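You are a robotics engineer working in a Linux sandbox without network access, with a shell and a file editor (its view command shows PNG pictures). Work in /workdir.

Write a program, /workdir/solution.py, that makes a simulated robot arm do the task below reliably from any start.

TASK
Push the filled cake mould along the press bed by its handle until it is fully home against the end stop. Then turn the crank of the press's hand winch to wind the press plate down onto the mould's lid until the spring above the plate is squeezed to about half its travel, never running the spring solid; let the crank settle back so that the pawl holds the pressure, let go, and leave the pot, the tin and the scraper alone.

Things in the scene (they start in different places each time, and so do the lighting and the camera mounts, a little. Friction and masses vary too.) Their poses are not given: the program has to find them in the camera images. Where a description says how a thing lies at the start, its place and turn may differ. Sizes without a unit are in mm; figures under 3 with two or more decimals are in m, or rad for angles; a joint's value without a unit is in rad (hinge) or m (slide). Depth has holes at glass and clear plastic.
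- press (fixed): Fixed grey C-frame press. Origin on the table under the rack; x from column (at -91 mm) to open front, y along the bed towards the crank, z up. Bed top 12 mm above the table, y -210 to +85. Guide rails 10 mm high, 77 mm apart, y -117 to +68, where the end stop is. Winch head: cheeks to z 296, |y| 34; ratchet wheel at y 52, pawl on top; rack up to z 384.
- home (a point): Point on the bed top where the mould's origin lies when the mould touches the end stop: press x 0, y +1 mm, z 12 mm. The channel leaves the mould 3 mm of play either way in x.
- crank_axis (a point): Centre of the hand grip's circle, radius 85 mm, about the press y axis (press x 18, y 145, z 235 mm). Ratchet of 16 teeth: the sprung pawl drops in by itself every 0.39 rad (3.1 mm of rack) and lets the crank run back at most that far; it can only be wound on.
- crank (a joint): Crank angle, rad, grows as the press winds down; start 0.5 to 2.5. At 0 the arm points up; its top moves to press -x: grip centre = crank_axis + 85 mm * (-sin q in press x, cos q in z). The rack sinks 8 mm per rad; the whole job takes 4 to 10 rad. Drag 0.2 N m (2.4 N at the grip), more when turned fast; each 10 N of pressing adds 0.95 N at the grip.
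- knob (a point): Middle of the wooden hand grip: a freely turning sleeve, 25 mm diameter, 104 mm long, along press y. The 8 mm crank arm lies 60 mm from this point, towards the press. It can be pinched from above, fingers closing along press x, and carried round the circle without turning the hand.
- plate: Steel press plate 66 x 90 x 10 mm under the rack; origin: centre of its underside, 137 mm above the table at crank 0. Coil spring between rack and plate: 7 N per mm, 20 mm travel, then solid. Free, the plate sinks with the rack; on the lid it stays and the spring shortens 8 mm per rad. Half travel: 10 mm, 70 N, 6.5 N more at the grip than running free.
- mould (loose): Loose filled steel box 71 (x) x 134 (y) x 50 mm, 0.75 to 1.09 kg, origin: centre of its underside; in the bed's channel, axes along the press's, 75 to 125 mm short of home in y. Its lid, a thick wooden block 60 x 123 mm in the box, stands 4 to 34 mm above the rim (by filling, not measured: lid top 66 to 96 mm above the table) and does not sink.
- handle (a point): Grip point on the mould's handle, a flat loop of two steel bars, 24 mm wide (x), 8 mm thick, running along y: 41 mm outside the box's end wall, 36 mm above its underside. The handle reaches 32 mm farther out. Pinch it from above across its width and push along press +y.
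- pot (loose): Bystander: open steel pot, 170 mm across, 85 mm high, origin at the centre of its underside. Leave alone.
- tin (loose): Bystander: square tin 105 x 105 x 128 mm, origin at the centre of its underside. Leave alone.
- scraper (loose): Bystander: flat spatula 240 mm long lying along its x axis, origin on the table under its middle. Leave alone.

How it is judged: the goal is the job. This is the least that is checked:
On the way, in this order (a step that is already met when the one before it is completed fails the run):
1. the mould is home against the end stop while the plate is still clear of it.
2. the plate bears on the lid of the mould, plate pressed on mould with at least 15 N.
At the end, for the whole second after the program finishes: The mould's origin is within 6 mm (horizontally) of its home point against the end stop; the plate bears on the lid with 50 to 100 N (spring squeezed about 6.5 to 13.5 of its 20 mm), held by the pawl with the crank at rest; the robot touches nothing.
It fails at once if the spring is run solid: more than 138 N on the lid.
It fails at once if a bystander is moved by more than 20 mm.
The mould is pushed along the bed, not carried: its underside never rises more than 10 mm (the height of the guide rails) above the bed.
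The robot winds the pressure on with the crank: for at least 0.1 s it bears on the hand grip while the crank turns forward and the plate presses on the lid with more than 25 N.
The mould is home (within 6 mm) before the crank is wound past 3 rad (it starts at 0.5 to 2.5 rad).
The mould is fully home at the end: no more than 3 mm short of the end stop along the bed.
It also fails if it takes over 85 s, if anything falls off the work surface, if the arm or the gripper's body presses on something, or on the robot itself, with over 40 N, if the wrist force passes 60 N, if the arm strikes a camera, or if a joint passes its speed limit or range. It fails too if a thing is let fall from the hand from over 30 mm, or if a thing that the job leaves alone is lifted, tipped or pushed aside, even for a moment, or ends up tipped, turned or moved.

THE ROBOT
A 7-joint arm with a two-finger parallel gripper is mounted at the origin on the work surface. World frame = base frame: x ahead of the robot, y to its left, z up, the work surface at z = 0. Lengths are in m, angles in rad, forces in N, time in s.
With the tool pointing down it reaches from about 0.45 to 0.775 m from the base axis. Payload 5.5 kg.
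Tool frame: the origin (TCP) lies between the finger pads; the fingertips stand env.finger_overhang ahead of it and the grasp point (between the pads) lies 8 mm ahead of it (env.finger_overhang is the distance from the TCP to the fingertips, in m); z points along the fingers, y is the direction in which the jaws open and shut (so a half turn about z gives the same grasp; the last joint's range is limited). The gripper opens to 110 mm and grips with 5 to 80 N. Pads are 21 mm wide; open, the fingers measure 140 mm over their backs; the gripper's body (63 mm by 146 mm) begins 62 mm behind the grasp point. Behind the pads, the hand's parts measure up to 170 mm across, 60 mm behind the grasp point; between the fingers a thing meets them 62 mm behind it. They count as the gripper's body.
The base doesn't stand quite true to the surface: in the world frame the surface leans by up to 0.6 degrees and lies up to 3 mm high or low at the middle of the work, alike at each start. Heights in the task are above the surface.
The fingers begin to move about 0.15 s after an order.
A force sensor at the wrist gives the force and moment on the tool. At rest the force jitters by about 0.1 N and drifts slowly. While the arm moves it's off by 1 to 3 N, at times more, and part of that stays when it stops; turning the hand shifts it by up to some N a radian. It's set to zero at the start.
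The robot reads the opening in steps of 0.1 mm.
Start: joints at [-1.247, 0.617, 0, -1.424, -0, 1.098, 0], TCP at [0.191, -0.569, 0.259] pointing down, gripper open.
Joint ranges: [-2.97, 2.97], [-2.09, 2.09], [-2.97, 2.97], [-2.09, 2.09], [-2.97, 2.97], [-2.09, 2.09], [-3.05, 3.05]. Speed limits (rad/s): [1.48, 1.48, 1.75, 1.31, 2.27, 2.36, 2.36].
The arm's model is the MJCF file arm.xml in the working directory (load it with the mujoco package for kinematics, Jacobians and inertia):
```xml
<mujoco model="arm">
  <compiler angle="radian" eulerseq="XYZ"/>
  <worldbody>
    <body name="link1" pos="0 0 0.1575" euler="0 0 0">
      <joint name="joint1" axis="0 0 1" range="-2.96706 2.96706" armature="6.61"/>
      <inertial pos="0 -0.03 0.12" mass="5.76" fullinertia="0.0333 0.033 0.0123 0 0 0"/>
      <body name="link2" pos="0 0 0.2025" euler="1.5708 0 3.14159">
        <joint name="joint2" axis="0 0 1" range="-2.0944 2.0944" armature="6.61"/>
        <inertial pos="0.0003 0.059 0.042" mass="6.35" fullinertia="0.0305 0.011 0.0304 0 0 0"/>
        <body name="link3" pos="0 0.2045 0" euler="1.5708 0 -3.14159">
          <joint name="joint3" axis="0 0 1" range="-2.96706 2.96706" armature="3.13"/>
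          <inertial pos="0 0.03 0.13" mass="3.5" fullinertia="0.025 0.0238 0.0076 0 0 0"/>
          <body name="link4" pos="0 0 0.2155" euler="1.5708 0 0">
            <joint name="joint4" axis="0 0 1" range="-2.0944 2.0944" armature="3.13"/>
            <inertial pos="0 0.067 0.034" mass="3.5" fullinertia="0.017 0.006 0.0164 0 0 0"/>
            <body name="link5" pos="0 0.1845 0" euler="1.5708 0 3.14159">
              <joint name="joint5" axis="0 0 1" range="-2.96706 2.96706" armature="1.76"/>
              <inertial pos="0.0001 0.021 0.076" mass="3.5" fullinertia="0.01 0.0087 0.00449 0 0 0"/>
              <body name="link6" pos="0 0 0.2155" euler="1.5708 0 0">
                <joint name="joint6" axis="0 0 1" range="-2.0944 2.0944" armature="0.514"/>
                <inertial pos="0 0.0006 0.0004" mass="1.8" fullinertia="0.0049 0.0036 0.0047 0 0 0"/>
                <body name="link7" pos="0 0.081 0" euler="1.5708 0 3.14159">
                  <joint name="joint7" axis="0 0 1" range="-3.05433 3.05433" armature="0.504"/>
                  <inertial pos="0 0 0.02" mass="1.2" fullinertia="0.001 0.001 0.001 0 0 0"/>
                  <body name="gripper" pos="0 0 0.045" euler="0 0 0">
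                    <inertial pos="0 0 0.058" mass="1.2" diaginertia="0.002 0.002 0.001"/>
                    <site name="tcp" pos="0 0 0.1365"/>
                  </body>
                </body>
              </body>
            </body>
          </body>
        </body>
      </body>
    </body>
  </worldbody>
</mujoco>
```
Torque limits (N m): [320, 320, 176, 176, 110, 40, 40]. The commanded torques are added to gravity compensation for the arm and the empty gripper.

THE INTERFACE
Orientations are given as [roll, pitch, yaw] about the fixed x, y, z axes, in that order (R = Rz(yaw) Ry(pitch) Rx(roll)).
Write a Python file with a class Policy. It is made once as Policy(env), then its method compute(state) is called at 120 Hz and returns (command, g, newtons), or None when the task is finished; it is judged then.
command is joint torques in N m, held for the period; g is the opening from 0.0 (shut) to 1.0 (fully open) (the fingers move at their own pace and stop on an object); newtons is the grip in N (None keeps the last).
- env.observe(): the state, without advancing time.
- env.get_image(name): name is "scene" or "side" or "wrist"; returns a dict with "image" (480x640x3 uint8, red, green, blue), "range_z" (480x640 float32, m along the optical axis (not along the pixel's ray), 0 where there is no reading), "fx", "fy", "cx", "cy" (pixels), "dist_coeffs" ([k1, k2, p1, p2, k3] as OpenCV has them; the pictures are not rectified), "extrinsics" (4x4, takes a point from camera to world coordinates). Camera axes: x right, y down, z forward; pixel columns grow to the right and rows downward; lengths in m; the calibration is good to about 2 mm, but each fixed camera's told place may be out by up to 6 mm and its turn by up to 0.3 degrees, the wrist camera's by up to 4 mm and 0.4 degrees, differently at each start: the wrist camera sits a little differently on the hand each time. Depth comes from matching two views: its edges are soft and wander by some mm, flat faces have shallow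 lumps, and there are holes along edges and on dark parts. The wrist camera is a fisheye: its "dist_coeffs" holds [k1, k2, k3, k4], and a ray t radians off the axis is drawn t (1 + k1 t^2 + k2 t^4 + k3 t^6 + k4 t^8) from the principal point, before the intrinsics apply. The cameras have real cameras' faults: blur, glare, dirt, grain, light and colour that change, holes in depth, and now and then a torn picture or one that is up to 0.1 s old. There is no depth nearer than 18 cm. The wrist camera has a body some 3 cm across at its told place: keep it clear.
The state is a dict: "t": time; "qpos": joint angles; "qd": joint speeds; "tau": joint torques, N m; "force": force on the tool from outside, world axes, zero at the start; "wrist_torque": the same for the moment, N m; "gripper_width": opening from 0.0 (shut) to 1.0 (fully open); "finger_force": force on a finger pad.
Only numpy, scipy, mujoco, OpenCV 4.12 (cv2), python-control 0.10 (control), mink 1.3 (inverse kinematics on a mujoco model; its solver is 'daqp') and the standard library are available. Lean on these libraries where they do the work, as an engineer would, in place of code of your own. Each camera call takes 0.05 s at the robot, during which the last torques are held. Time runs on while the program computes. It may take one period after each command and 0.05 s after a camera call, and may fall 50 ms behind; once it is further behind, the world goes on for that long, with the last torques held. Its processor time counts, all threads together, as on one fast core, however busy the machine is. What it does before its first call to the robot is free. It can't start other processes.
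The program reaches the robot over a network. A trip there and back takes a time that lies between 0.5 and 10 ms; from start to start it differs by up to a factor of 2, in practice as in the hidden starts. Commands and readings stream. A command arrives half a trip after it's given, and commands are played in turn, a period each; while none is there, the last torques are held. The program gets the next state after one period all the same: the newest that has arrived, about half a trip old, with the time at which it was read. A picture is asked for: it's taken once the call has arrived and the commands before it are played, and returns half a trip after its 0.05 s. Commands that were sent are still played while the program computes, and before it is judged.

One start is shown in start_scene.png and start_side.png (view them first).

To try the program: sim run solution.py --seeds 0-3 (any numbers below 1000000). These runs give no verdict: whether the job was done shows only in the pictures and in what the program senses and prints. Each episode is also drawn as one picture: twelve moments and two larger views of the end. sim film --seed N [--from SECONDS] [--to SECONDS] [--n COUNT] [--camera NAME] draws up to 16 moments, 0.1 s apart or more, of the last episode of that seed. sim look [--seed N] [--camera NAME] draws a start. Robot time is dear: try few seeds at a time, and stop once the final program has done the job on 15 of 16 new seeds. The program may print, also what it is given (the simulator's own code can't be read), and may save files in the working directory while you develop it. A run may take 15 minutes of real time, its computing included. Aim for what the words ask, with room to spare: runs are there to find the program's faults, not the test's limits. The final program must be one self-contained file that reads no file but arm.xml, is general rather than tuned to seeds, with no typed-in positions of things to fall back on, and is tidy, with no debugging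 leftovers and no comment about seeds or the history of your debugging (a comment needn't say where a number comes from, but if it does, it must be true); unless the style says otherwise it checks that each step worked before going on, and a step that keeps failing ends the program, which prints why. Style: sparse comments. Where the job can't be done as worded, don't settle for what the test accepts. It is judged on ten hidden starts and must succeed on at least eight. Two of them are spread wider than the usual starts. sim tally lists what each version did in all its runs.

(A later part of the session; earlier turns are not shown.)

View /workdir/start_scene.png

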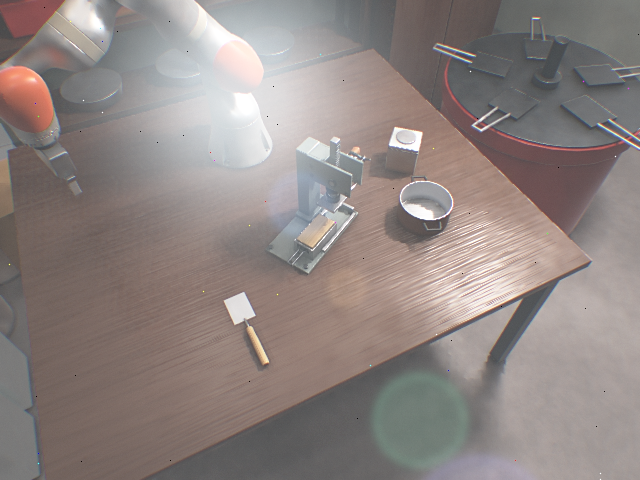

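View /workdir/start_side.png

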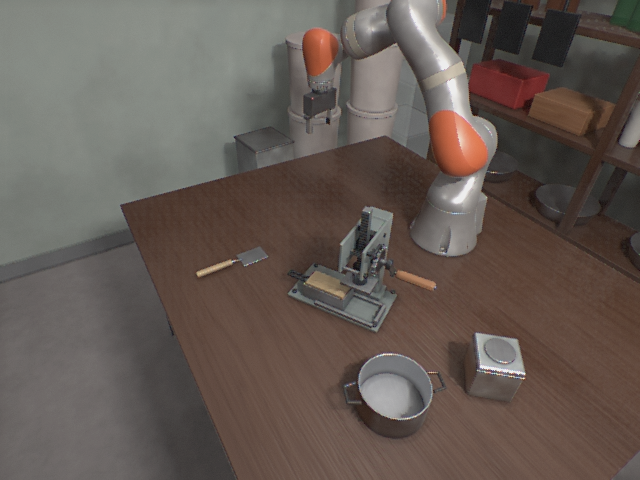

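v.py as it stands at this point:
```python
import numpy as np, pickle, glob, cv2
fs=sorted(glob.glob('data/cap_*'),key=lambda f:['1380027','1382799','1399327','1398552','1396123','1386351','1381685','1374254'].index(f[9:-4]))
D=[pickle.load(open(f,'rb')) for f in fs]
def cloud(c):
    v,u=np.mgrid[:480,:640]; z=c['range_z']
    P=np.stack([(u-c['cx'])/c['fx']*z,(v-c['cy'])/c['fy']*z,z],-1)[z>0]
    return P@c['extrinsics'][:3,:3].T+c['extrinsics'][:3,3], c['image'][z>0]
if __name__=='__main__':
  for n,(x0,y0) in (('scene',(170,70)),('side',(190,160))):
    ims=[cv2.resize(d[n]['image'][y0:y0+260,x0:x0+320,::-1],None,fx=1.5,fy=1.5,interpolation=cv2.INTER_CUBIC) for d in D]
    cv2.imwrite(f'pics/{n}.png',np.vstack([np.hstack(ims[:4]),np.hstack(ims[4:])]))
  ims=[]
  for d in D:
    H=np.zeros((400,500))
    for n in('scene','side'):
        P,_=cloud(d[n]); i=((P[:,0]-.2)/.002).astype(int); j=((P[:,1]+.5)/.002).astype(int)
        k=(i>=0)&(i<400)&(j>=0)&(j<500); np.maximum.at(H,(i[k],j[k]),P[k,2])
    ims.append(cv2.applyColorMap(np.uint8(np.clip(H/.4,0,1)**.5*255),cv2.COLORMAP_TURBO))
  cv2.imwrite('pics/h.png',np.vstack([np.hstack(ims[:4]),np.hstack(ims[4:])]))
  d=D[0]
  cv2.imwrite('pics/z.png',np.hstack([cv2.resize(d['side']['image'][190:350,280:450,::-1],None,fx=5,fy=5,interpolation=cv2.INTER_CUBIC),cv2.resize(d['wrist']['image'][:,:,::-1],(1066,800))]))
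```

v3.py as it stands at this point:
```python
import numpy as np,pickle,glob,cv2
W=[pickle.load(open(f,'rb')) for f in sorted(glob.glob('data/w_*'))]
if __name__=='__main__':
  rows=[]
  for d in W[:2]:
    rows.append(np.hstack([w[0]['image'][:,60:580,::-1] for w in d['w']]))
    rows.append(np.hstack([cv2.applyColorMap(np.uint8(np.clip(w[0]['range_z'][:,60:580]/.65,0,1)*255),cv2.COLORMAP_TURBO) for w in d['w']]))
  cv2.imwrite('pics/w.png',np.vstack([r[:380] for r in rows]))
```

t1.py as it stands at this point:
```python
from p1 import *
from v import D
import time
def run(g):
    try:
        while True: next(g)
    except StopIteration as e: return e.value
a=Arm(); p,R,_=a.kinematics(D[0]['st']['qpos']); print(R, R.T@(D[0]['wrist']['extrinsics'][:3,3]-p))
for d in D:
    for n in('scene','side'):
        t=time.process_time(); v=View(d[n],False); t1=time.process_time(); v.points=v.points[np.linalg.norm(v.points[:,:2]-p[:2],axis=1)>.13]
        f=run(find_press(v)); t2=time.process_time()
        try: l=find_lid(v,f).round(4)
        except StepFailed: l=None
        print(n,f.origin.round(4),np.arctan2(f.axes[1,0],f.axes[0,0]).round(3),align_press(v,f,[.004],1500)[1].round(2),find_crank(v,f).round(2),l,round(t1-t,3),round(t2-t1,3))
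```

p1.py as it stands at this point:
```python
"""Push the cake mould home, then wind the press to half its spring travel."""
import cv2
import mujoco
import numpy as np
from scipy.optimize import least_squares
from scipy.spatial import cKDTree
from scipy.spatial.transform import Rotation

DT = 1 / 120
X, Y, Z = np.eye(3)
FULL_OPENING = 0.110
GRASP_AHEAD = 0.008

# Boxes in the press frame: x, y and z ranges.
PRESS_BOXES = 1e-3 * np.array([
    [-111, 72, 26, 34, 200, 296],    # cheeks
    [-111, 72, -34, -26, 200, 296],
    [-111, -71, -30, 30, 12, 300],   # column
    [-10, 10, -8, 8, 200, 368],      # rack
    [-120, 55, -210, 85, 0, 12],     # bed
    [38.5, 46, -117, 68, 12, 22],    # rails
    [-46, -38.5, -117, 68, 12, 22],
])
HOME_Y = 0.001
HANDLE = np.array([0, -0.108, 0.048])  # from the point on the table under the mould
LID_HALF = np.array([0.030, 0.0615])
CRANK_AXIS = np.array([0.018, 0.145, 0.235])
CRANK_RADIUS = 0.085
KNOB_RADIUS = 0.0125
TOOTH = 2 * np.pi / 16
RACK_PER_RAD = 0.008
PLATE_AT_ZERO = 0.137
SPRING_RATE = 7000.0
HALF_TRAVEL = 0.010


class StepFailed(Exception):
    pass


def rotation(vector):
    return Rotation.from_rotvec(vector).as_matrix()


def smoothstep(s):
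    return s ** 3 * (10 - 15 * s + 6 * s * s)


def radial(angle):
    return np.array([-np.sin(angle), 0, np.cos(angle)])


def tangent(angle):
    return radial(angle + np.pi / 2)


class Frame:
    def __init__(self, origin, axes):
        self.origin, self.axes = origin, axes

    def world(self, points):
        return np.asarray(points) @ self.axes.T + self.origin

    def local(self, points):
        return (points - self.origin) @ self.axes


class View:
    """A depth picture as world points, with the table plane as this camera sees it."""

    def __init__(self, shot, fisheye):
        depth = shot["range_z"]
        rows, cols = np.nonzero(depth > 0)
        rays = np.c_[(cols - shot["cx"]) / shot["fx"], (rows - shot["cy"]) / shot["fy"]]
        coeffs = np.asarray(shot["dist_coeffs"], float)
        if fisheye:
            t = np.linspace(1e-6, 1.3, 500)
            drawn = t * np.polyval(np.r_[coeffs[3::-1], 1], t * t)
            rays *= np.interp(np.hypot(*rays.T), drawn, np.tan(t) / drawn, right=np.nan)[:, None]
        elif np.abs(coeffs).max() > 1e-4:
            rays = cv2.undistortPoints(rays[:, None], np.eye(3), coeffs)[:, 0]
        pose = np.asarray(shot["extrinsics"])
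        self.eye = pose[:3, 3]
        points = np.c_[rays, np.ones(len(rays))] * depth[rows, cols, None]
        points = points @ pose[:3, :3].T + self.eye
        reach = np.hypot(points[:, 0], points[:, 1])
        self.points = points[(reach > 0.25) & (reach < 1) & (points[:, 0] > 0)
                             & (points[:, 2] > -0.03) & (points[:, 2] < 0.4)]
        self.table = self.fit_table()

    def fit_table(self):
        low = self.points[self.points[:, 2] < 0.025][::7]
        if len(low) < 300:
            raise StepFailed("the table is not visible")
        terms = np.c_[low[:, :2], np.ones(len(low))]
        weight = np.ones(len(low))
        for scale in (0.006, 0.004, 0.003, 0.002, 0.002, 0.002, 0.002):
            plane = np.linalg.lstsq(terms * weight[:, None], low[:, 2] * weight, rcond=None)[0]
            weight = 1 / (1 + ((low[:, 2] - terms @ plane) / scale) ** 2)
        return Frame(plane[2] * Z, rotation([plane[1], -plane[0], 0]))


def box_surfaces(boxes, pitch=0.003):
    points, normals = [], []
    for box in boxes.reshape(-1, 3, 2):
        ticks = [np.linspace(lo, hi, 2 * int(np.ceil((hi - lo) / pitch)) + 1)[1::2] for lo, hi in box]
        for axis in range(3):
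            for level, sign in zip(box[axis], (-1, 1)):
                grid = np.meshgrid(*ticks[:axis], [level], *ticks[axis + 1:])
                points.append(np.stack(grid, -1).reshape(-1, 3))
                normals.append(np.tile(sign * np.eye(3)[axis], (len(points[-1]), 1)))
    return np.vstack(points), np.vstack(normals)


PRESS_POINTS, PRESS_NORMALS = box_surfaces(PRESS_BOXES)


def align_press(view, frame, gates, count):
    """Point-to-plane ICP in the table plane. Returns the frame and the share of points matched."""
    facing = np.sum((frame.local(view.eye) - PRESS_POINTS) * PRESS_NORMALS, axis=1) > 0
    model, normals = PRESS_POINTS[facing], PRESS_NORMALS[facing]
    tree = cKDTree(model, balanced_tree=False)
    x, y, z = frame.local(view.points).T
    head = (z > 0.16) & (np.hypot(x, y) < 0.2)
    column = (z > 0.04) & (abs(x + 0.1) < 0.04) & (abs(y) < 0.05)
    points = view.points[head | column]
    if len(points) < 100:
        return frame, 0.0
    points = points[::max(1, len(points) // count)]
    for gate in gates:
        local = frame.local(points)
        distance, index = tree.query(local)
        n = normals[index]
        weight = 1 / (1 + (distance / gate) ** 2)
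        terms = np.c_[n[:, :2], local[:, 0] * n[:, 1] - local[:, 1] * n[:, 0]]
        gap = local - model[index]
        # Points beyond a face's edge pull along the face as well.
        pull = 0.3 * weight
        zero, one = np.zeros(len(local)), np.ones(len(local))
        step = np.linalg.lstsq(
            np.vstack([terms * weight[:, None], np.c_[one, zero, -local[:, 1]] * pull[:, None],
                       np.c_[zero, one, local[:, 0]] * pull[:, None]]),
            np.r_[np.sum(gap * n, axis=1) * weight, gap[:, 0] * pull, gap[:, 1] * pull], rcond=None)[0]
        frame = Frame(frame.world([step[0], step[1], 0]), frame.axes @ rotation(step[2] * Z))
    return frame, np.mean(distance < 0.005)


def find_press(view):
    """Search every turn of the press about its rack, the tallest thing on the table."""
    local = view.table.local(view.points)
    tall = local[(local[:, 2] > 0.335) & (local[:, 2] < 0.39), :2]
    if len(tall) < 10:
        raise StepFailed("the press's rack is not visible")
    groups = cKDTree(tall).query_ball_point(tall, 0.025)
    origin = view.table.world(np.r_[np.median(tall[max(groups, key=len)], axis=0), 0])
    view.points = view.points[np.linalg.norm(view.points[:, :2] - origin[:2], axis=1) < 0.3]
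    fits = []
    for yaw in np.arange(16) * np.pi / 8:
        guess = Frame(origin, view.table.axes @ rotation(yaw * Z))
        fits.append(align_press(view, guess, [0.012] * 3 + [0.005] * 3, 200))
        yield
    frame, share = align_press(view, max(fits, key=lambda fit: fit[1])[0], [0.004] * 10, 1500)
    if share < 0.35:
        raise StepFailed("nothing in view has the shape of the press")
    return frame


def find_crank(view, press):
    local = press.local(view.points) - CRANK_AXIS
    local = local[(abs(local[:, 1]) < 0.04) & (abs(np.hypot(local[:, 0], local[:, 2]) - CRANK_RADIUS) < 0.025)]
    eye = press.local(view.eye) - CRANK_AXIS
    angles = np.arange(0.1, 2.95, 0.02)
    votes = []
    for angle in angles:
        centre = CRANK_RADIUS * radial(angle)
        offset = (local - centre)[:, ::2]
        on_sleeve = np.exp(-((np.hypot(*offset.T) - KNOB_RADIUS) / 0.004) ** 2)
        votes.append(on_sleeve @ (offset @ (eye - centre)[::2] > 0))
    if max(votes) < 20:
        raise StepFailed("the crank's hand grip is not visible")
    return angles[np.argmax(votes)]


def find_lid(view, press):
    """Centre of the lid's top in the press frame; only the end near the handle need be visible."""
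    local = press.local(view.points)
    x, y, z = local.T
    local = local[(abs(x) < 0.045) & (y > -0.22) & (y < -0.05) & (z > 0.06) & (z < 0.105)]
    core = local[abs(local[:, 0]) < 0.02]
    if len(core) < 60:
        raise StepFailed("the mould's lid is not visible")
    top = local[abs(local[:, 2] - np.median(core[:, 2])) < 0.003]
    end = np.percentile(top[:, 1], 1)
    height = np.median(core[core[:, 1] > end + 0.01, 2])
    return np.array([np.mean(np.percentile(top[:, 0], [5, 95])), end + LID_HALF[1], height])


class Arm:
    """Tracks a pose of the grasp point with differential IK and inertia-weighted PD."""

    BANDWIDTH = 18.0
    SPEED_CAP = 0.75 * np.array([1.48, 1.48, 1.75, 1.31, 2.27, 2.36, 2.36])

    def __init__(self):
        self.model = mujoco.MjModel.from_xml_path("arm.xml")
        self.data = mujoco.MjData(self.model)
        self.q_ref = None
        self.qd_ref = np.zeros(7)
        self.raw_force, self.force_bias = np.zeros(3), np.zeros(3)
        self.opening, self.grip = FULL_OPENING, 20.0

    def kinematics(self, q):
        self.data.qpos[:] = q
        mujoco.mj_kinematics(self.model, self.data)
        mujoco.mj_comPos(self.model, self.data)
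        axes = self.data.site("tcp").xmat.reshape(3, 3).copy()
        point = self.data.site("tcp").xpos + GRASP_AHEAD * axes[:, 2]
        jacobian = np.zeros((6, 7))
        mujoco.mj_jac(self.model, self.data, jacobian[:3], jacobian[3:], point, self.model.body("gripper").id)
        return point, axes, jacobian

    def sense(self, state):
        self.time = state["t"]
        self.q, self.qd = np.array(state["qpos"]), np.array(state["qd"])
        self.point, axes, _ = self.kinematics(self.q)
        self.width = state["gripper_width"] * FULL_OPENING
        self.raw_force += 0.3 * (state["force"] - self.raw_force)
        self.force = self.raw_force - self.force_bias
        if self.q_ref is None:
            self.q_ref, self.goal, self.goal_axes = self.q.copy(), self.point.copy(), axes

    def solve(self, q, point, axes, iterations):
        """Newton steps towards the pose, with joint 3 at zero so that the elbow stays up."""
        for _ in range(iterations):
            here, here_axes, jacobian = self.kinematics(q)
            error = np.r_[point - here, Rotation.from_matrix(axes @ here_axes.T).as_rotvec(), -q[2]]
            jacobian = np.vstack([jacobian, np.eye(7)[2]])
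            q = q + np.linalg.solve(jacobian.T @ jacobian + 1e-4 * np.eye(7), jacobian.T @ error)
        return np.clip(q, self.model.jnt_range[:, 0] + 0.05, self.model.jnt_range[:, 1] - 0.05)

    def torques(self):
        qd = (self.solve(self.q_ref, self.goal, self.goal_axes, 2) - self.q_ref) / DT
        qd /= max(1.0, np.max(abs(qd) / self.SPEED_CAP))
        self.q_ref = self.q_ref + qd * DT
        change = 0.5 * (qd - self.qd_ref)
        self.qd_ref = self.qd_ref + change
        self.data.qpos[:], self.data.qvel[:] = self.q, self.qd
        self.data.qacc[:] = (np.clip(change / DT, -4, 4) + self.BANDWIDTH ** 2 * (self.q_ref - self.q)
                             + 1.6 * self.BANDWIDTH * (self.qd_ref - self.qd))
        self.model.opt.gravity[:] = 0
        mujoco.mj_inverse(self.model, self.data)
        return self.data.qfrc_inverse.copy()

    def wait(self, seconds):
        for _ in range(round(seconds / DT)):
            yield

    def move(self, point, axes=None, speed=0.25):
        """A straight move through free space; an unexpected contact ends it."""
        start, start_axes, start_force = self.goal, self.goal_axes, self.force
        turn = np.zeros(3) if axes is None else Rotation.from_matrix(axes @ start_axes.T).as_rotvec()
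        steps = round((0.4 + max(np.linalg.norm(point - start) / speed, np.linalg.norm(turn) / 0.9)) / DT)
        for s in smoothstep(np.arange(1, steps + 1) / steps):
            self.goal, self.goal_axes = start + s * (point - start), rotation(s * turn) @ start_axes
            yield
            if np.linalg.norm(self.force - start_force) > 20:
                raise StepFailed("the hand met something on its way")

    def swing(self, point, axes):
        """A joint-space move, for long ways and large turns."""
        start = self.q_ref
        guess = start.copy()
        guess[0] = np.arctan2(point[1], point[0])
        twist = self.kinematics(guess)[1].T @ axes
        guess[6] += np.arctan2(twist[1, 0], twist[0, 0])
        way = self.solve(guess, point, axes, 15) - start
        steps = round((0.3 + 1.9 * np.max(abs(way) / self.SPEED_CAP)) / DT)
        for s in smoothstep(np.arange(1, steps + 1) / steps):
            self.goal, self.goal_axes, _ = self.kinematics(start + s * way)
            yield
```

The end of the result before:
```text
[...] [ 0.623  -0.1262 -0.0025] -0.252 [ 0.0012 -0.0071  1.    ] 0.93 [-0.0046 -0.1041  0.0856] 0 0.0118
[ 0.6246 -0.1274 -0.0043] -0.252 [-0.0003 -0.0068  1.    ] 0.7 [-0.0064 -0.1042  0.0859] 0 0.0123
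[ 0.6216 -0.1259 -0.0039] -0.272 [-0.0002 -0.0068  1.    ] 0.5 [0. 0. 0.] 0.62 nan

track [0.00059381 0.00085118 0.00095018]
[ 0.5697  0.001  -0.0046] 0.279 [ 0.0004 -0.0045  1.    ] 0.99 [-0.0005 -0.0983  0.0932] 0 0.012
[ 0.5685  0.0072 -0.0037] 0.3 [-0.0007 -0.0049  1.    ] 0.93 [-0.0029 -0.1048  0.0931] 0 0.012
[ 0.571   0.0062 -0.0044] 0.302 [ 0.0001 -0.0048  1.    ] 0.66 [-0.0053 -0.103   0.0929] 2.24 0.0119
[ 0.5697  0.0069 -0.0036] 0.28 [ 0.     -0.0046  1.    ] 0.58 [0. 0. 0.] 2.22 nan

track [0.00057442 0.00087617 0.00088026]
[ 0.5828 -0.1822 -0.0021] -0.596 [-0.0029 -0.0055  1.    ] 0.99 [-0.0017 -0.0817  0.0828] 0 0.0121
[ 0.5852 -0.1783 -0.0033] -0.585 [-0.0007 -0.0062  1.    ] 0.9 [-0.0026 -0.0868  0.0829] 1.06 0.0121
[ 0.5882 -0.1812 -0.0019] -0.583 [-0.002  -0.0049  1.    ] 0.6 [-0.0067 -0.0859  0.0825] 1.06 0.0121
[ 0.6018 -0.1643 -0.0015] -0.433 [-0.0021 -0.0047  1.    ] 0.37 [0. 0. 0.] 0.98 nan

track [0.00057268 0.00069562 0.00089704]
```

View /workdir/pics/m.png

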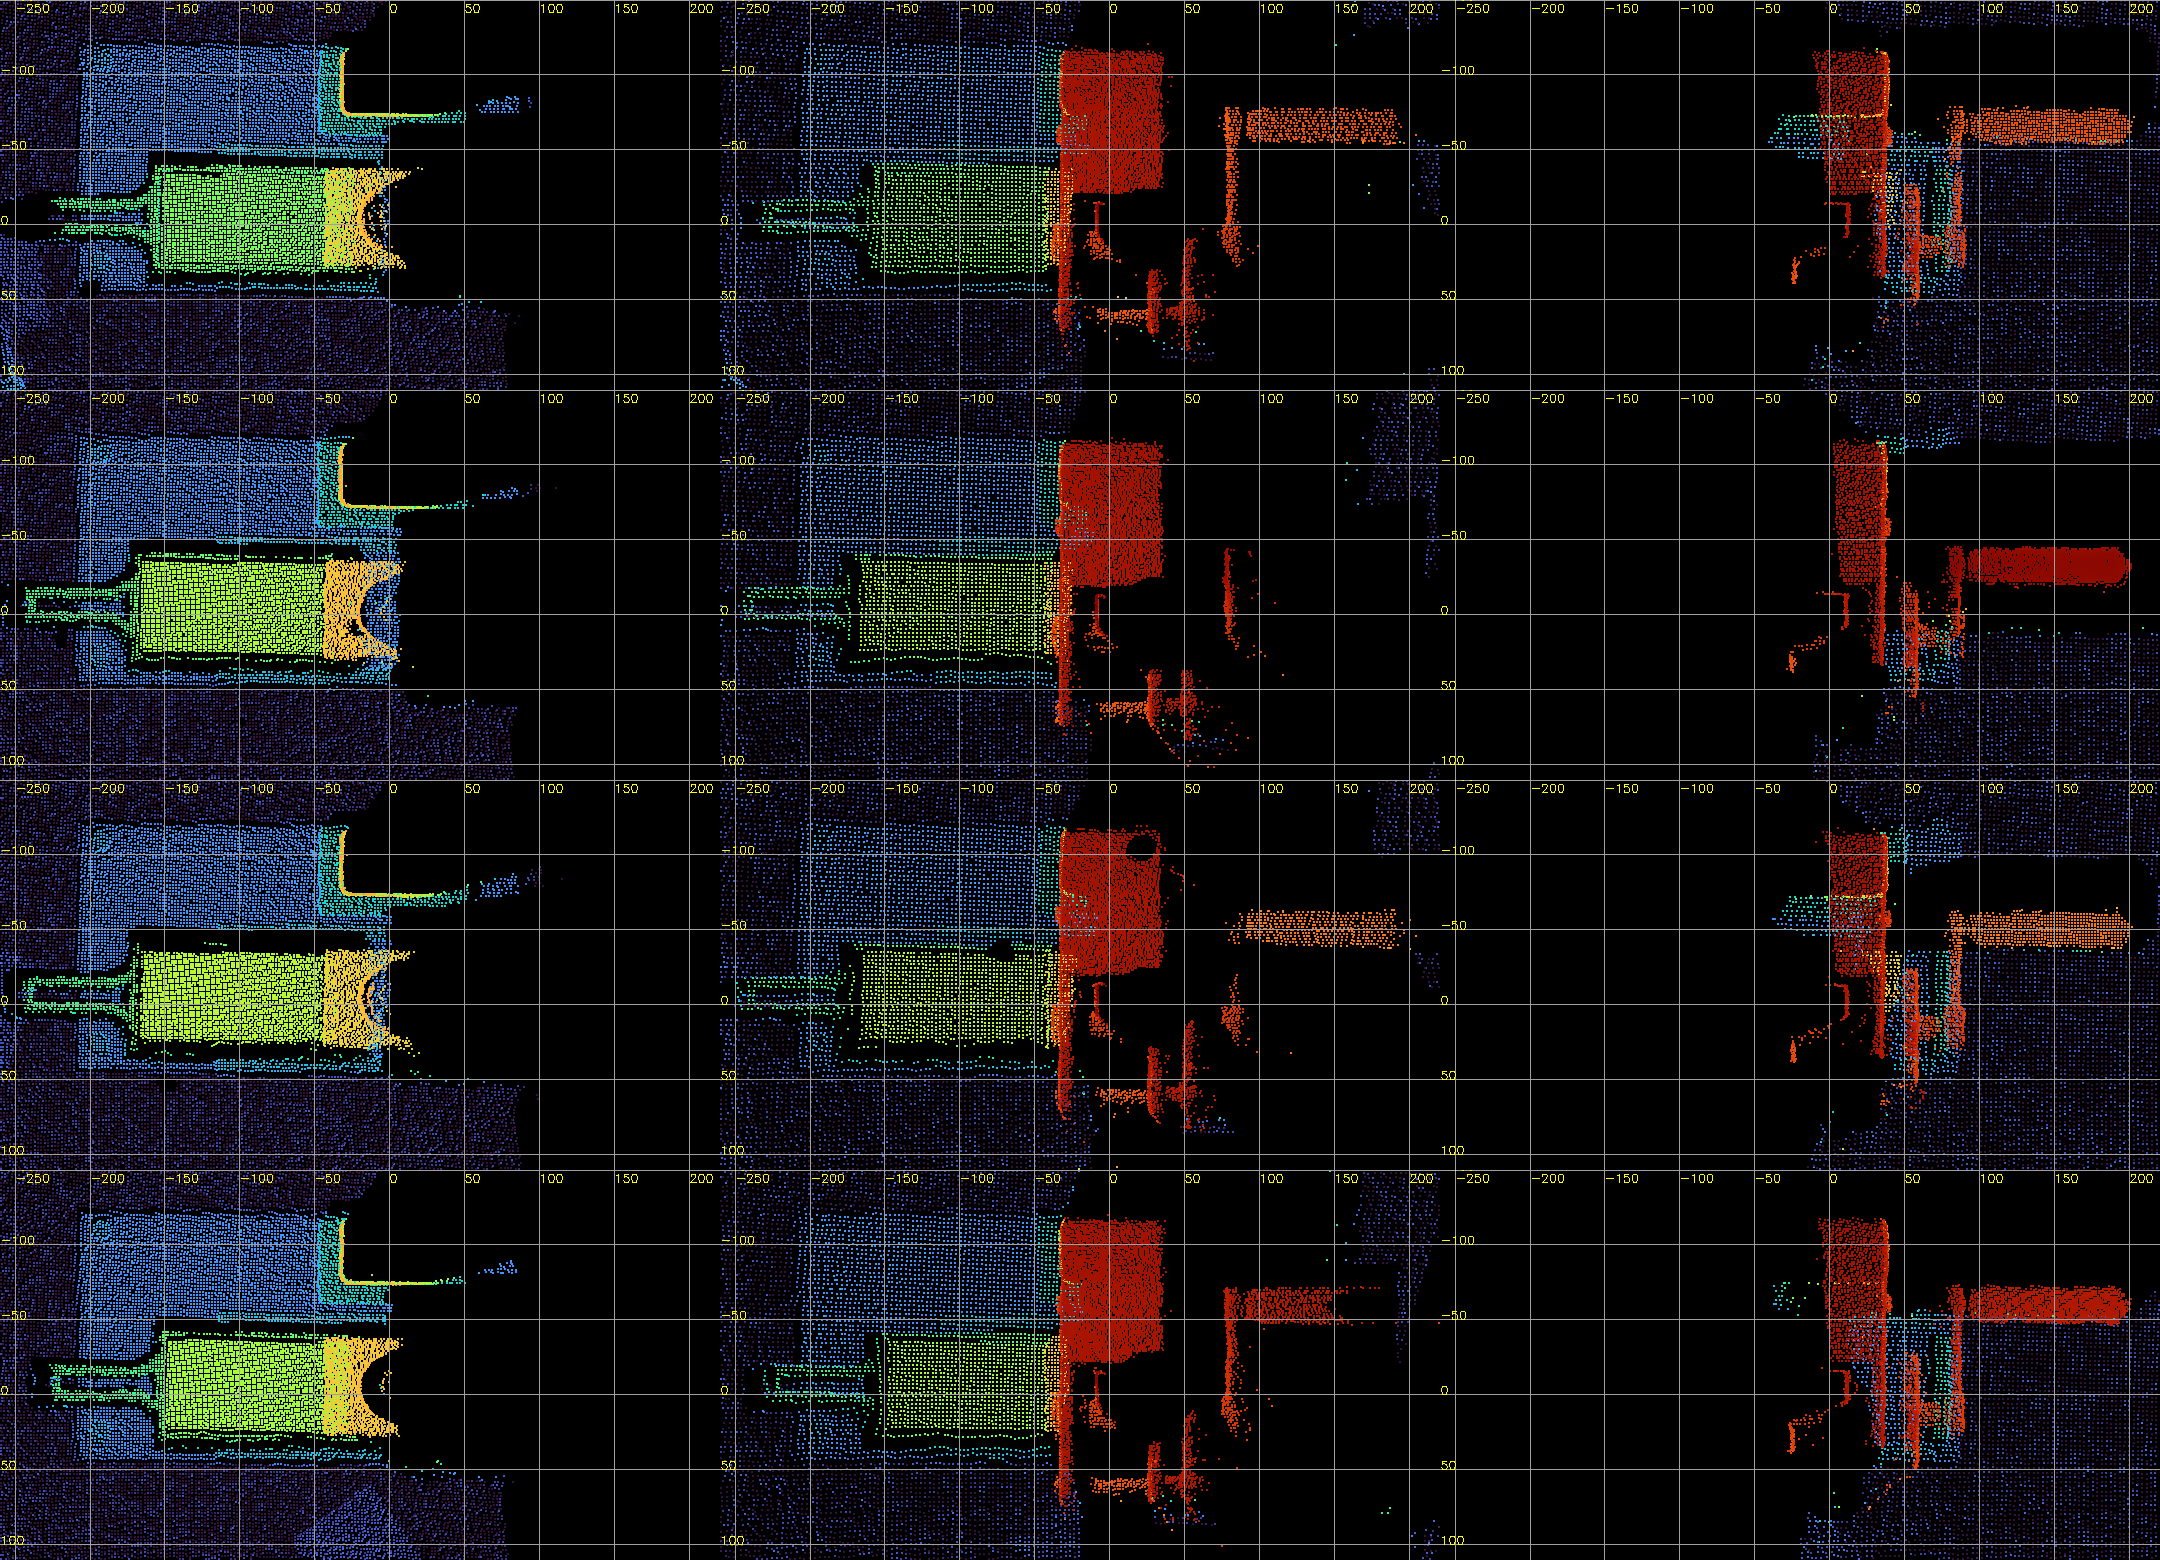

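```bash
cd /workdir; python3 - <<'E'
s=open('p1.py').read()
a=s.index('PRESS_BOXES = '); b=s.index('HOME_Y')
s=s[:a]+'''PRESS_BOXES = 1e-3 * np.array([
    [-68, 78, 27, 34, 200, 296],     # cheeks
    [-68, 78, -34, -27, 200, 296],
    [-113, -68, -34, 34, 30, 300],   # column
    [-68, -18, -27, 27, 285, 296],   # roof
    [-9, 13, -10, 10, 200, 368],     # rack
    [-12, 48, 49, 55, 205, 265],     # ratchet wheel
    [18, 85, 49, 55, 272, 292],      # pawl
])
'''+s[b:]
s=s.replace("LID_HALF = np.array([0.030, 0.0615])","HANDLE_WIDTH = 0.024\nLID_LENGTH = 0.123").replace("LID_HALF[1]","LID_LENGTH / 2")
s=s.replace("HALF_TRAVEL = 0.010\n",'''HALF_TRAVEL = 0.010

# Hand poses in the press frame. The jaws close along x and the camera is on the +y side.
DOWN = np.array([-Y, -X, -Z]).T
PUSH_TILT = 0.4  # keeps the wrist clear of the winch head
MOULD_LOOKOUT = np.array([0, -0.2, 0.3])
CROSSING = np.array([-0.04, -0.15, 0.43])
CRANK_LOOKOUT = np.array([-0.04, 0.145, 0.43])
APPROACH_OPENING = 0.06
''')
s=s.replace('''        return Frame(plane[2] * Z, rotation([plane[1], -plane[0], 0]))
''','''        return Frame(plane[2] * Z, rotation([plane[1], -plane[0], 0]))

    def set_on_table(self, frame):
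        heading = self.table.axes.T @ frame.axes[:, 0]
        return Frame(self.table.world(self.table.local(frame.origin) * [1, 1, 0]),
                     self.table.axes @ rotation(np.arctan2(heading[1], heading[0]) * Z))
''')
a=s.index('def find_press'); b=s.index('def find_lid')
s=s[:a]+'''def find_press(view, hand):
    """Try every turn of the press about its head. Returns the frame and the share of points matched."""
    points = view.points
    view.points = points[(points[:, 2] > 0.03) & (np.hypot(*points[:, :2].T) < 0.9)
                         & (np.hypot(*(points - hand)[:, :2].T) > 0.13)]
    local = view.table.local(view.points)
    top = local[abs(local[:, 2] - 0.295) < 0.015, :2][::3]
    if len(top) < 20:
        return None, 0.0
    cluster = max(cKDTree(top).query_ball_point(top, 0.1), key=len)
    centre = view.table.world(np.r_[np.median(top[cluster], axis=0), 0])
    fits = []
    for yaw in np.arange(16) * np.pi / 8:
        axes = view.table.axes @ rotation(yaw * Z)
        guess = Frame(centre + 0.035 * axes[:, 0], axes)
        fits.append(align_press(view, guess, [0.015] * 4 + [0.005] * 3, 200))
        yield
    best = sorted(fits, key=lambda fit: fit[1])[-4:]
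    return max((align_press(view, frame, [0.004] * 15, 600) for frame, _ in best), key=lambda fit: fit[1])


def find_crank(view, press, low, high):
    """The crank angle, between low and high, that puts most points on the grip's visible side."""
    local = press.local(view.points) - CRANK_AXIS
    local = local[(abs(local[:, 1]) < 0.04) & (abs(np.hypot(*local[:, ::2].T) - CRANK_RADIUS) < 0.025)]
    eye = press.local(view.eye) - CRANK_AXIS
    angles = np.arange(low, high, 0.01)
    votes = []
    for angle in angles:
        centre = CRANK_RADIUS * radial(angle)
        offset = (local - centre)[:, ::2]
        on_sleeve = np.exp(-((np.hypot(*offset.T) - KNOB_RADIUS) / 0.005) ** 2)
        votes.append(on_sleeve @ (offset @ (eye - centre)[::2] > 0))
    if max(votes) < 30:
        raise StepFailed("the crank's hand grip is not where it can be")
    return angles[np.argmax(votes)]


'''+s[b:]
s=s.replace("        self.model.opt.gravity[:] = 0\n","").replace('''"arm.xml")
''','''"arm.xml")
        self.model.opt.gravity[:] = 0
''')
a=s.index('    def swing')
s=s[:a]+'''    def posture(self, point, axes):
        guess = self.q_ref.copy()
        guess[0] = np.arctan2(point[1], point[0])
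        twist = self.kinematics(guess)[1].T @ axes
        guess[6] += np.arctan2(twist[1, 0], twist[0, 0])
        return self.solve(guess, point, axes, 10)

    def elbow_margin(self, point, axes):
        """How far the elbow is, at this pose, from being nearly straight or nearly at its stop."""
        q = self.posture(point, axes)
        if np.linalg.norm(self.kinematics(q)[0] - point) > 0.002:
            return -np.inf
        return min(-q[3] - 0.75, q[3] + 1.95)

    def swing(self, point, axes):
        """A joint-space move, for long ways and large turns."""
        start = self.q_ref
        way = self.posture(point, axes) - start
        if np.linalg.norm(self.kinematics(start + way)[0] - point) > 0.002:
            raise StepFailed("the press is out of reach")
        steps = round((0.3 + 1.9 * np.max(abs(way) / self.SPEED_CAP)) / DT)
        for s in smoothstep(np.arange(1, steps + 1) / steps):
            self.goal, self.goal_axes, _ = self.kinematics(start + s * way)
            yield

    def pinch(self, width, grip):
        """Zero the force sensor, then close on a thing, giving way sideways to centre on it."""
        yield from self.wait(0.3)
        self.force_bias = self.raw_force.copy()
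        self.opening = 0.0
        jaws = self.goal_axes[:, 1]
        for self.grip, seconds in ((10.0, 1.0), (grip, 0.7)):
            for _ in range(round(seconds / DT)):
                yield
                self.goal = self.goal + jaws * give_way(self.force @ jaws, 0.5)
        if abs(self.width - width) > 0.004:
            raise StepFailed(f"the fingers closed to {self.width * 1e3:.0f} mm instead of {width * 1e3:.0f}")

    def release(self):
        self.opening = APPROACH_OPENING
        for _ in range(round(2 / DT)):
            yield
            if self.width > APPROACH_OPENING - 0.003:
                return
        raise StepFailed("the fingers did not open")


class Crank:
    """Carries the held grip round its circle, correcting the circle's centre by feel."""

    FORCE_LIMIT = 22.0

    def __init__(self, arm, press, angle):
        self.arm, self.press, self.command = arm, press, angle
        self.centre = press.local(arm.goal) - CRANK_RADIUS * radial(angle)
        self.fitted_centre = self.centre
        self.load = 0.0
        self.track, self.loads = [], []

    @property
    def angle(self):
        offset = self.press.local(self.arm.point) - self.fitted_centre
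        return self.command + np.arctan2(offset @ tangent(self.command), offset @ radial(self.command))

    def step(self, speed):
        self.command += speed * DT
        outward = radial(self.command)
        force = self.arm.force @ self.press.axes
        self.centre = self.centre + outward * give_way(force @ outward, 1) + Y * give_way(force[1], 3)
        self.arm.goal = self.press.world(self.centre + CRANK_RADIUS * outward)
        self.load = -force @ tangent(self.command)
        if np.linalg.norm(force) > self.FORCE_LIMIT:
            raise StepFailed("the crank resists too much")
        if abs(self.arm.width - 2 * KNOB_RADIUS) > 0.004:
            raise StepFailed("the hand grip slipped from the fingers")
        yield

    def wind_to(self, target, top_speed):
        end, speed = self.command + target - self.angle, 0.0
        while self.command < end:
            speed = min(top_speed, speed + 1.5 * DT, np.sqrt(3 * (end - self.command)))
            yield from self.step(speed)
            self.track.append(self.press.local(self.arm.point)[::2])
            self.loads.append((self.angle, self.load))

    def fit_centre(self):
        track, seen = np.array(self.track[::4]), self.fitted_centre[::2]
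        x, z = least_squares(lambda c: np.r_[np.hypot(*(track - c).T) - CRANK_RADIUS, 0.5 * (c - seen)], seen).x
        self.fitted_centre = np.array([x, self.centre[1], z])

    def settle(self):
        """Ease back until the pawl stops the crank, and leave the hand unloaded."""
        start, speed = self.command, 0.0
        while self.load > -4:
            speed = max(-0.15, speed - DT)
            yield from self.step(speed)
            if start - self.command > 1.6 * TOOTH:
                raise StepFailed("the pawl does not catch")
        seat = self.command
        while self.load < 0 and self.command < seat + 0.02:
            yield from self.step(0.04)
        yield from self.arm.wait(0.2)

    def mean_load(self, low, high):
        angles, loads = np.transpose(self.loads)
        return loads[(angles > low) & (angles < high)].mean()


class Policy:
    def __init__(self, env):
        self.env = env
        self.arm = Arm()
        self.press = self.lid_height = None
        self.script = self.run()

    def compute(self, state):
        self.arm.sense(state)
        try:
            next(self.script)
        except StopIteration:
            return None
        return self.arm.torques(), self.arm.opening / FULL_OPENING, self.arm.grip

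    def run(self):
        try:
            yield from retry(self.locate_press, 3)
            yield from self.arm.swing(self.press.world(MOULD_LOOKOUT), self.push_axes())
            yield from retry(self.push_mould, 3)
            yield from self.cross_over()
            yield from retry(self.wind_press, 2)
        except StepFailed as reason:
            print(f"Stopped: {reason}.")
        else:
            print("Done.")
        yield from self.arm.wait(0.3)

    def push_axes(self):
        return self.press.axes @ rotation(PUSH_TILT * X) @ DOWN

    def locate_press(self):
        fits = []
        for name in ("side", "scene"):
            view = View(self.env.get_image(name), fisheye=False)
            fits.append((yield from find_press(view, self.arm.point)))
        self.press, share = max(fits, key=lambda fit: fit[1])
        yield from self.arm.wait(0.2)
        if share < 0.45:
            raise StepFailed("nothing in view has the shape of the press")

    def look(self, measure):
        """The median of a measurement over three good wrist pictures."""
        results = []
        yield from self.arm.wait(0.2)
        for _ in range(6):
            yield from self.arm.wait(0.1)
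            try:
                results.append(measure(View(self.env.get_image("wrist"), fisheye=True)))
            except StepFailed as reason:
                failure = reason
            if len(results) == 3:
                yield from self.arm.wait(0.1)
                return np.median(results, axis=0)
        raise failure

    def look_at_mould(self):
        """Refine the press frame, and return the centre of the lid's top in it."""
        def measure(view):
            press, share = align_press(view, view.set_on_table(self.press), [0.01] * 5 + [0.003] * 15, 800)
            if share < 0.6:
                raise StepFailed("the wrist camera does not recognise the press")
            turn = Rotation.from_matrix(self.press.axes.T @ press.axes).as_rotvec()
            return press.origin, turn, find_lid(view, press)

        origin, turn, lid = yield from self.look(measure)
        self.press = Frame(origin, self.press.axes @ rotation(turn))
        return lid

    def look_at_crank(self, low, high):
        return (yield from self.look(lambda view: find_crank(view, view.set_on_table(self.press), low, high)))

    def hold_while(self, work, point, axes, width, grip):
        """Pinch at a point, do the work, then let go and return, whether it went well or not."""
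        arm = self.arm
        lookout, standoff = arm.goal, -0.06 * axes[:, 2]
        arm.opening = APPROACH_OPENING
        yield from arm.move(point + standoff, axes)
        result = failure = None
        try:
            yield from arm.move(point, speed=0.08)
            yield from arm.pinch(width, grip)
            result = yield from work
        except StepFailed as reason:
            failure = reason
            arm.goal = arm.point
        yield from arm.release()
        yield from arm.move(arm.goal + standoff, speed=0.12)
        yield from arm.move(lookout)
        if failure:
            raise failure
        return result

    def push_mould(self):
        lid = yield from self.look_at_mould()
        if self.lid_height is None:
            self.lid_height = lid[2]
        way = HOME_Y - lid[1]
        print(f"Mould {way * 1e3:.0f} mm short of home, lid top at {self.lid_height * 1e3:.1f} mm.")
        handle = self.press.world(lid * [1, 1, 0] + HANDLE)
        pushed = yield from self.hold_while(self.slide(way), handle, self.push_axes(), HANDLE_WIDTH, 50.0)
        gap = HOME_Y - (yield from self.look_at_mould())[1]
        print(f"Pushed {pushed * 1e3:.1f} mm to a stop; the camera puts it {gap * 1e3:.1f} mm short of home.")
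        if gap > 0.003:
            raise StepFailed("the mould stopped short of the end stop")

    def slide(self, way):
        """Push along the bed until the mould stops hard; returns the distance covered."""
        arm, axes = self.arm, self.press.axes
        start, speed, blocked = arm.point, 0.0, 0.0
        for _ in range(round(10 / DT)):
            force = arm.force @ axes
            covered = (arm.point - start) @ axes[:, 1]
            if covered > way + 0.012:
                break
            blocked = blocked + DT if -force[1] > 20 else 0.0
            if blocked > 0.2:
                for _ in range(round(0.5 / DT)):
                    arm.goal = arm.goal + axes[:, 1] * min(0, give_way(arm.force @ axes[:, 1], 5))
                    yield
                return covered
            speed = min(speed + 0.1 * DT, np.clip(1.5 * (way - covered - 0.004), 0.008, 0.05), (25 + force[1]) / 400)
            arm.goal = arm.goal + axes @ [give_way(force[0], 2), speed * DT, give_way(force[2], 4)]
            yield
        raise StepFailed("the end stop was not felt")

    def cross_over(self):
        """Pass over the press, leaning about the grip's axis as far as the arm's reach calls for."""
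        circle = [CRANK_AXIS + CRANK_RADIUS * radial(angle) for angle in np.arange(8) * np.pi / 4]
        points = self.press.world(circle + [CROSSING, CRANK_LOOKOUT])
        options = []
        for lean in (0, -0.15, 0.15, -0.3, 0.3, -0.45):
            axes = self.press.axes @ rotation(lean * Y) @ DOWN
            options.append((min(self.arm.elbow_margin(point, axes) for point in points), axes))
            yield
            if options[-1][0] > 0:
                break
        margin, axes = max(options, key=lambda option: option[0])
        if np.isinf(margin):
            raise StepFailed("the crank is out of reach")
        yield from self.arm.move(self.press.world(CROSSING), axes)
        yield from self.arm.move(self.press.world(CRANK_LOOKOUT))

    def wind_press(self):
        low, high = (0.2, 2.8) if self.crank is None else self.crank.command + np.array([-0.8, 0.4])
        angle = yield from self.look_at_crank(low, high)
        knob = self.press.world(CRANK_AXIS + CRANK_RADIUS * radial(angle))
        seat = yield from self.hold_while(self.wind(angle), knob, self.arm.goal_axes, 2 * KNOB_RADIUS, 50.0)
        seen = yield from self.look_at_crank(seat - np.pi, seat + np.pi)
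        print(f"Crank wound from {angle:.2f} to {seat:.2f} rad; seen at {seen:.2f} rad after letting go.")
        if abs(seen - seat) > TOOTH / 2:
            raise StepFailed("the pawl did not hold the crank")

    def wind(self, angle):
        """Wind on and settle on the tooth nearest to half travel; returns its crank angle."""
        crank = self.crank = Crank(self.arm, self.press, angle)
        contact = (PLATE_AT_ZERO - self.lid_height) / RACK_PER_RAD
        half = contact + HALF_TRAVEL / RACK_PER_RAD
        if angle < contact:
            yield from crank.wind_to(contact + 0.3, 1.0)
            crank.fit_centre()
        yield from crank.wind_to(half + TOOTH / 2 + 0.03, 0.5)
        yield from crank.settle()
        squeeze = (crank.angle - contact) * RACK_PER_RAD
        print(f"Spring squeezed {squeeze * 1e3:.1f} mm ({squeeze * SPRING_RATE:.0f} N).")
        return crank.angle
'''
s=s.replace("self.press = self.lid_height = None","self.press = self.lid_height = self.crank = None")
s=s.replace('''class Frame:''','''def give_way(force, deadband):
    """The distance to yield in one period to a force beyond the deadband."""
    return np.clip((force - np.clip(force, -deadband, deadband)) / 1200, -0.02, 0.02) * DT


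def retry(step, tries):
    for _ in range(tries - 1):
        try:
            return (yield from step())
        except StepFailed as reason:
            print(f"Trying again: {reason}.")
    return (yield from step())


class Frame:''')
open('solution.py','w').write(s)
E
cat > logtail.py <<'E'

import pickle
_P=Policy
class Policy(_P):
    def __init__(s,env):
        super().__init__(env); s.log=[]
    def compute(s,st):
        r=super().compute(st); a=s.arm; c=s.crank
        s.log.append(np.r_[a.time,a.point,a.goal,a.force,a.width,(c.command,c.angle,c.load) if c else (0,0,0),c.centre if c else (0,0,0),a.q])
        if r is None:
            n='data/r_%d.pkl'%(s.press.origin[0]*1e5); print(n,s.press.origin.round(3),np.arctan2(s.press.axes[1,0],s.press.axes[0,0]).round(2), c and (c.fitted_centre-CRANK_AXIS).round(4), 'q4',np.array(s.log)[:,19].min().round(2),np.array(s.log)[:,19].max().round(2))
            pickle.dump(dict(log=np.array(s.log),f=(s.press.origin,s.press.axes),lid=s.lid_height,loads=c and c.loads,track=c and c.track,fc=c and c.fitted_centre),open(n,'wb'))
        return r
E
cat > t1.py <<'E'
from solution import *
from v import D
from v3 import W
import time
np.set_printoptions(suppress=True,linewidth=160)
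def run(g):
    try:
        while True: next(g)
    except StopIteration as e: return e.value
p=np.array([.191,-.569,.25]); yaw=lambda f:np.arctan2(f.axes[1,0],f.axes[0,0]).round(3)
for d in D:
    for n in('scene','side'):
        v=View(d[n],False); f,sh=run(find_press(v,p))
        g=Frame(f.world([-.035,0,0]),f.axes@rotation(np.pi*Z))
        print(n,f.origin.round(4),yaw(f),sh.round(2),'flip',align_press(v,g,[.004]*20,600)[1].round(2),end=' | ')
    print()
for d in W:
    f,sh=run(find_press(View(d['side'][1],False),p)); print(f.origin.round(4),yaw(f))
    for w in d['w'][1]:
        t=time.process_time(); v=View(w,True); g,sh=align_press(v,v.set_on_table(f),[.01]*5+[.003]*15,800); print('  ',g.origin.round(4),yaw(g),sh.round(2),find_lid(v,g).round(4),round(time.process_time()-t,3))
E
OMP_NUM_THREADS=1 python3 t1.py
```

```text
scene [ 0.6624 -0.0146  0.0052] 0.072 0.73 flip 0.39 | side [ 0.6806 -0.0143 -0.0048] 0.073 0.63 flip 0.41 | 
scene [ 0.5632 -0.0779 -0.0055] 0.063 0.62 flip 0.38 | side [ 0.5528 -0.0791 -0.0032] 0.066 0.75 flip 0.37 | 
scene [ 0.6079 -0.1571 -0.0043] -0.381 0.31 flip 0.2 | side [ 0.5954 -0.1708 -0.0102] -0.59 0.71 flip 0.39 | 
scene [ 0.5901 -0.1846 -0.0041] 0.026 0.59 flip 0.3 | side [ 0.5968 -0.1825  0.0002] 0.03 0.64 flip 0.39 | 
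scene [0.5604 0.0046 0.0031] 0.286 0.8 flip 0.47 | side [ 0.5887  0.0111 -0.0041] 0.288 0.59 flip 0.46 | 
scene [ 0.615  -0.1311 -0.0023] -0.307 0.43 flip 0.19 | side [ 0.6172 -0.1252 -0.0034] -0.257 0.69 flip 0.36 | 
scene [ 0.6428 -0.1496 -0.    ] -0.188 0.52 flip 0.2 | side [ 0.6389 -0.1434 -0.0022] -0.201 0.73 flip 0.41 | 
scene [0.6494 0.0427 0.0033] -0.018 0.71 flip 0.42 | side [ 0.6599  0.0539 -0.0022] 0.143 0.4 flip 0.28 | 
[ 0.6448 -0.1294 -0.0021] -0.034
   [ 0.6398 -0.152   0.0008] -0.198 0.97 [ 0.0021 -0.0921  0.0676] 0.033
   [ 0.6395 -0.152   0.0008] -0.198 0.97 [ 0.0025 -0.0921  0.0675] 0.03
   [ 0.6397 -0.1521  0.0008] -0.198 0.97 [ 0.0021 -0.0919  0.0675] 0.03
[ 0.6214 -0.1129 -0.0033] -0.105
   [ 0.6199 -0.1254 -0.0025] -0.258 0.97 [-0.0007 -0.1039  0.0856] 0.031
   [ 0.6199 -0.1255 -0.0026] -0.258 0.96 [-0.0006 -0.1037  0.0857] 0.028
   [ 0.6199 -0.1254 -0.0026] -0.257 0.96 [-0.0006 -0.1039  0.0858] 0.03
[ 0.5669  0.0046 -0.004 ] 0.291
   [ 0.5653  0.0061 -0.0037] 0.292 0.97 [ 0.0014 -0.1049  0.0931] 0.029
   [ 0.5652  0.0062 -0.0037] 0.293 0.96 [ 0.0015 -0.1051  0.0931] 0.026
   [ 0.5652  0.0063 -0.0037] 0.294 0.95 [ 0.0013 -0.1051  0.0932] 0.027
[ 0.6056 -0.1584 -0.0099] -0.414
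   [ 0.5884 -0.1805 -0.0033] -0.592 0.9 [-0.0058 -0.0869  0.0829] 0.034
   [ 0.5894 -0.1813 -0.0033] -0.592 0.89 [-0.0075 -0.0873  0.0828] 0.034
   [ 0.5863 -0.1791 -0.0033] -0.592 0.93 [-0.0037 -0.0871  0.083 ] 0.032
```

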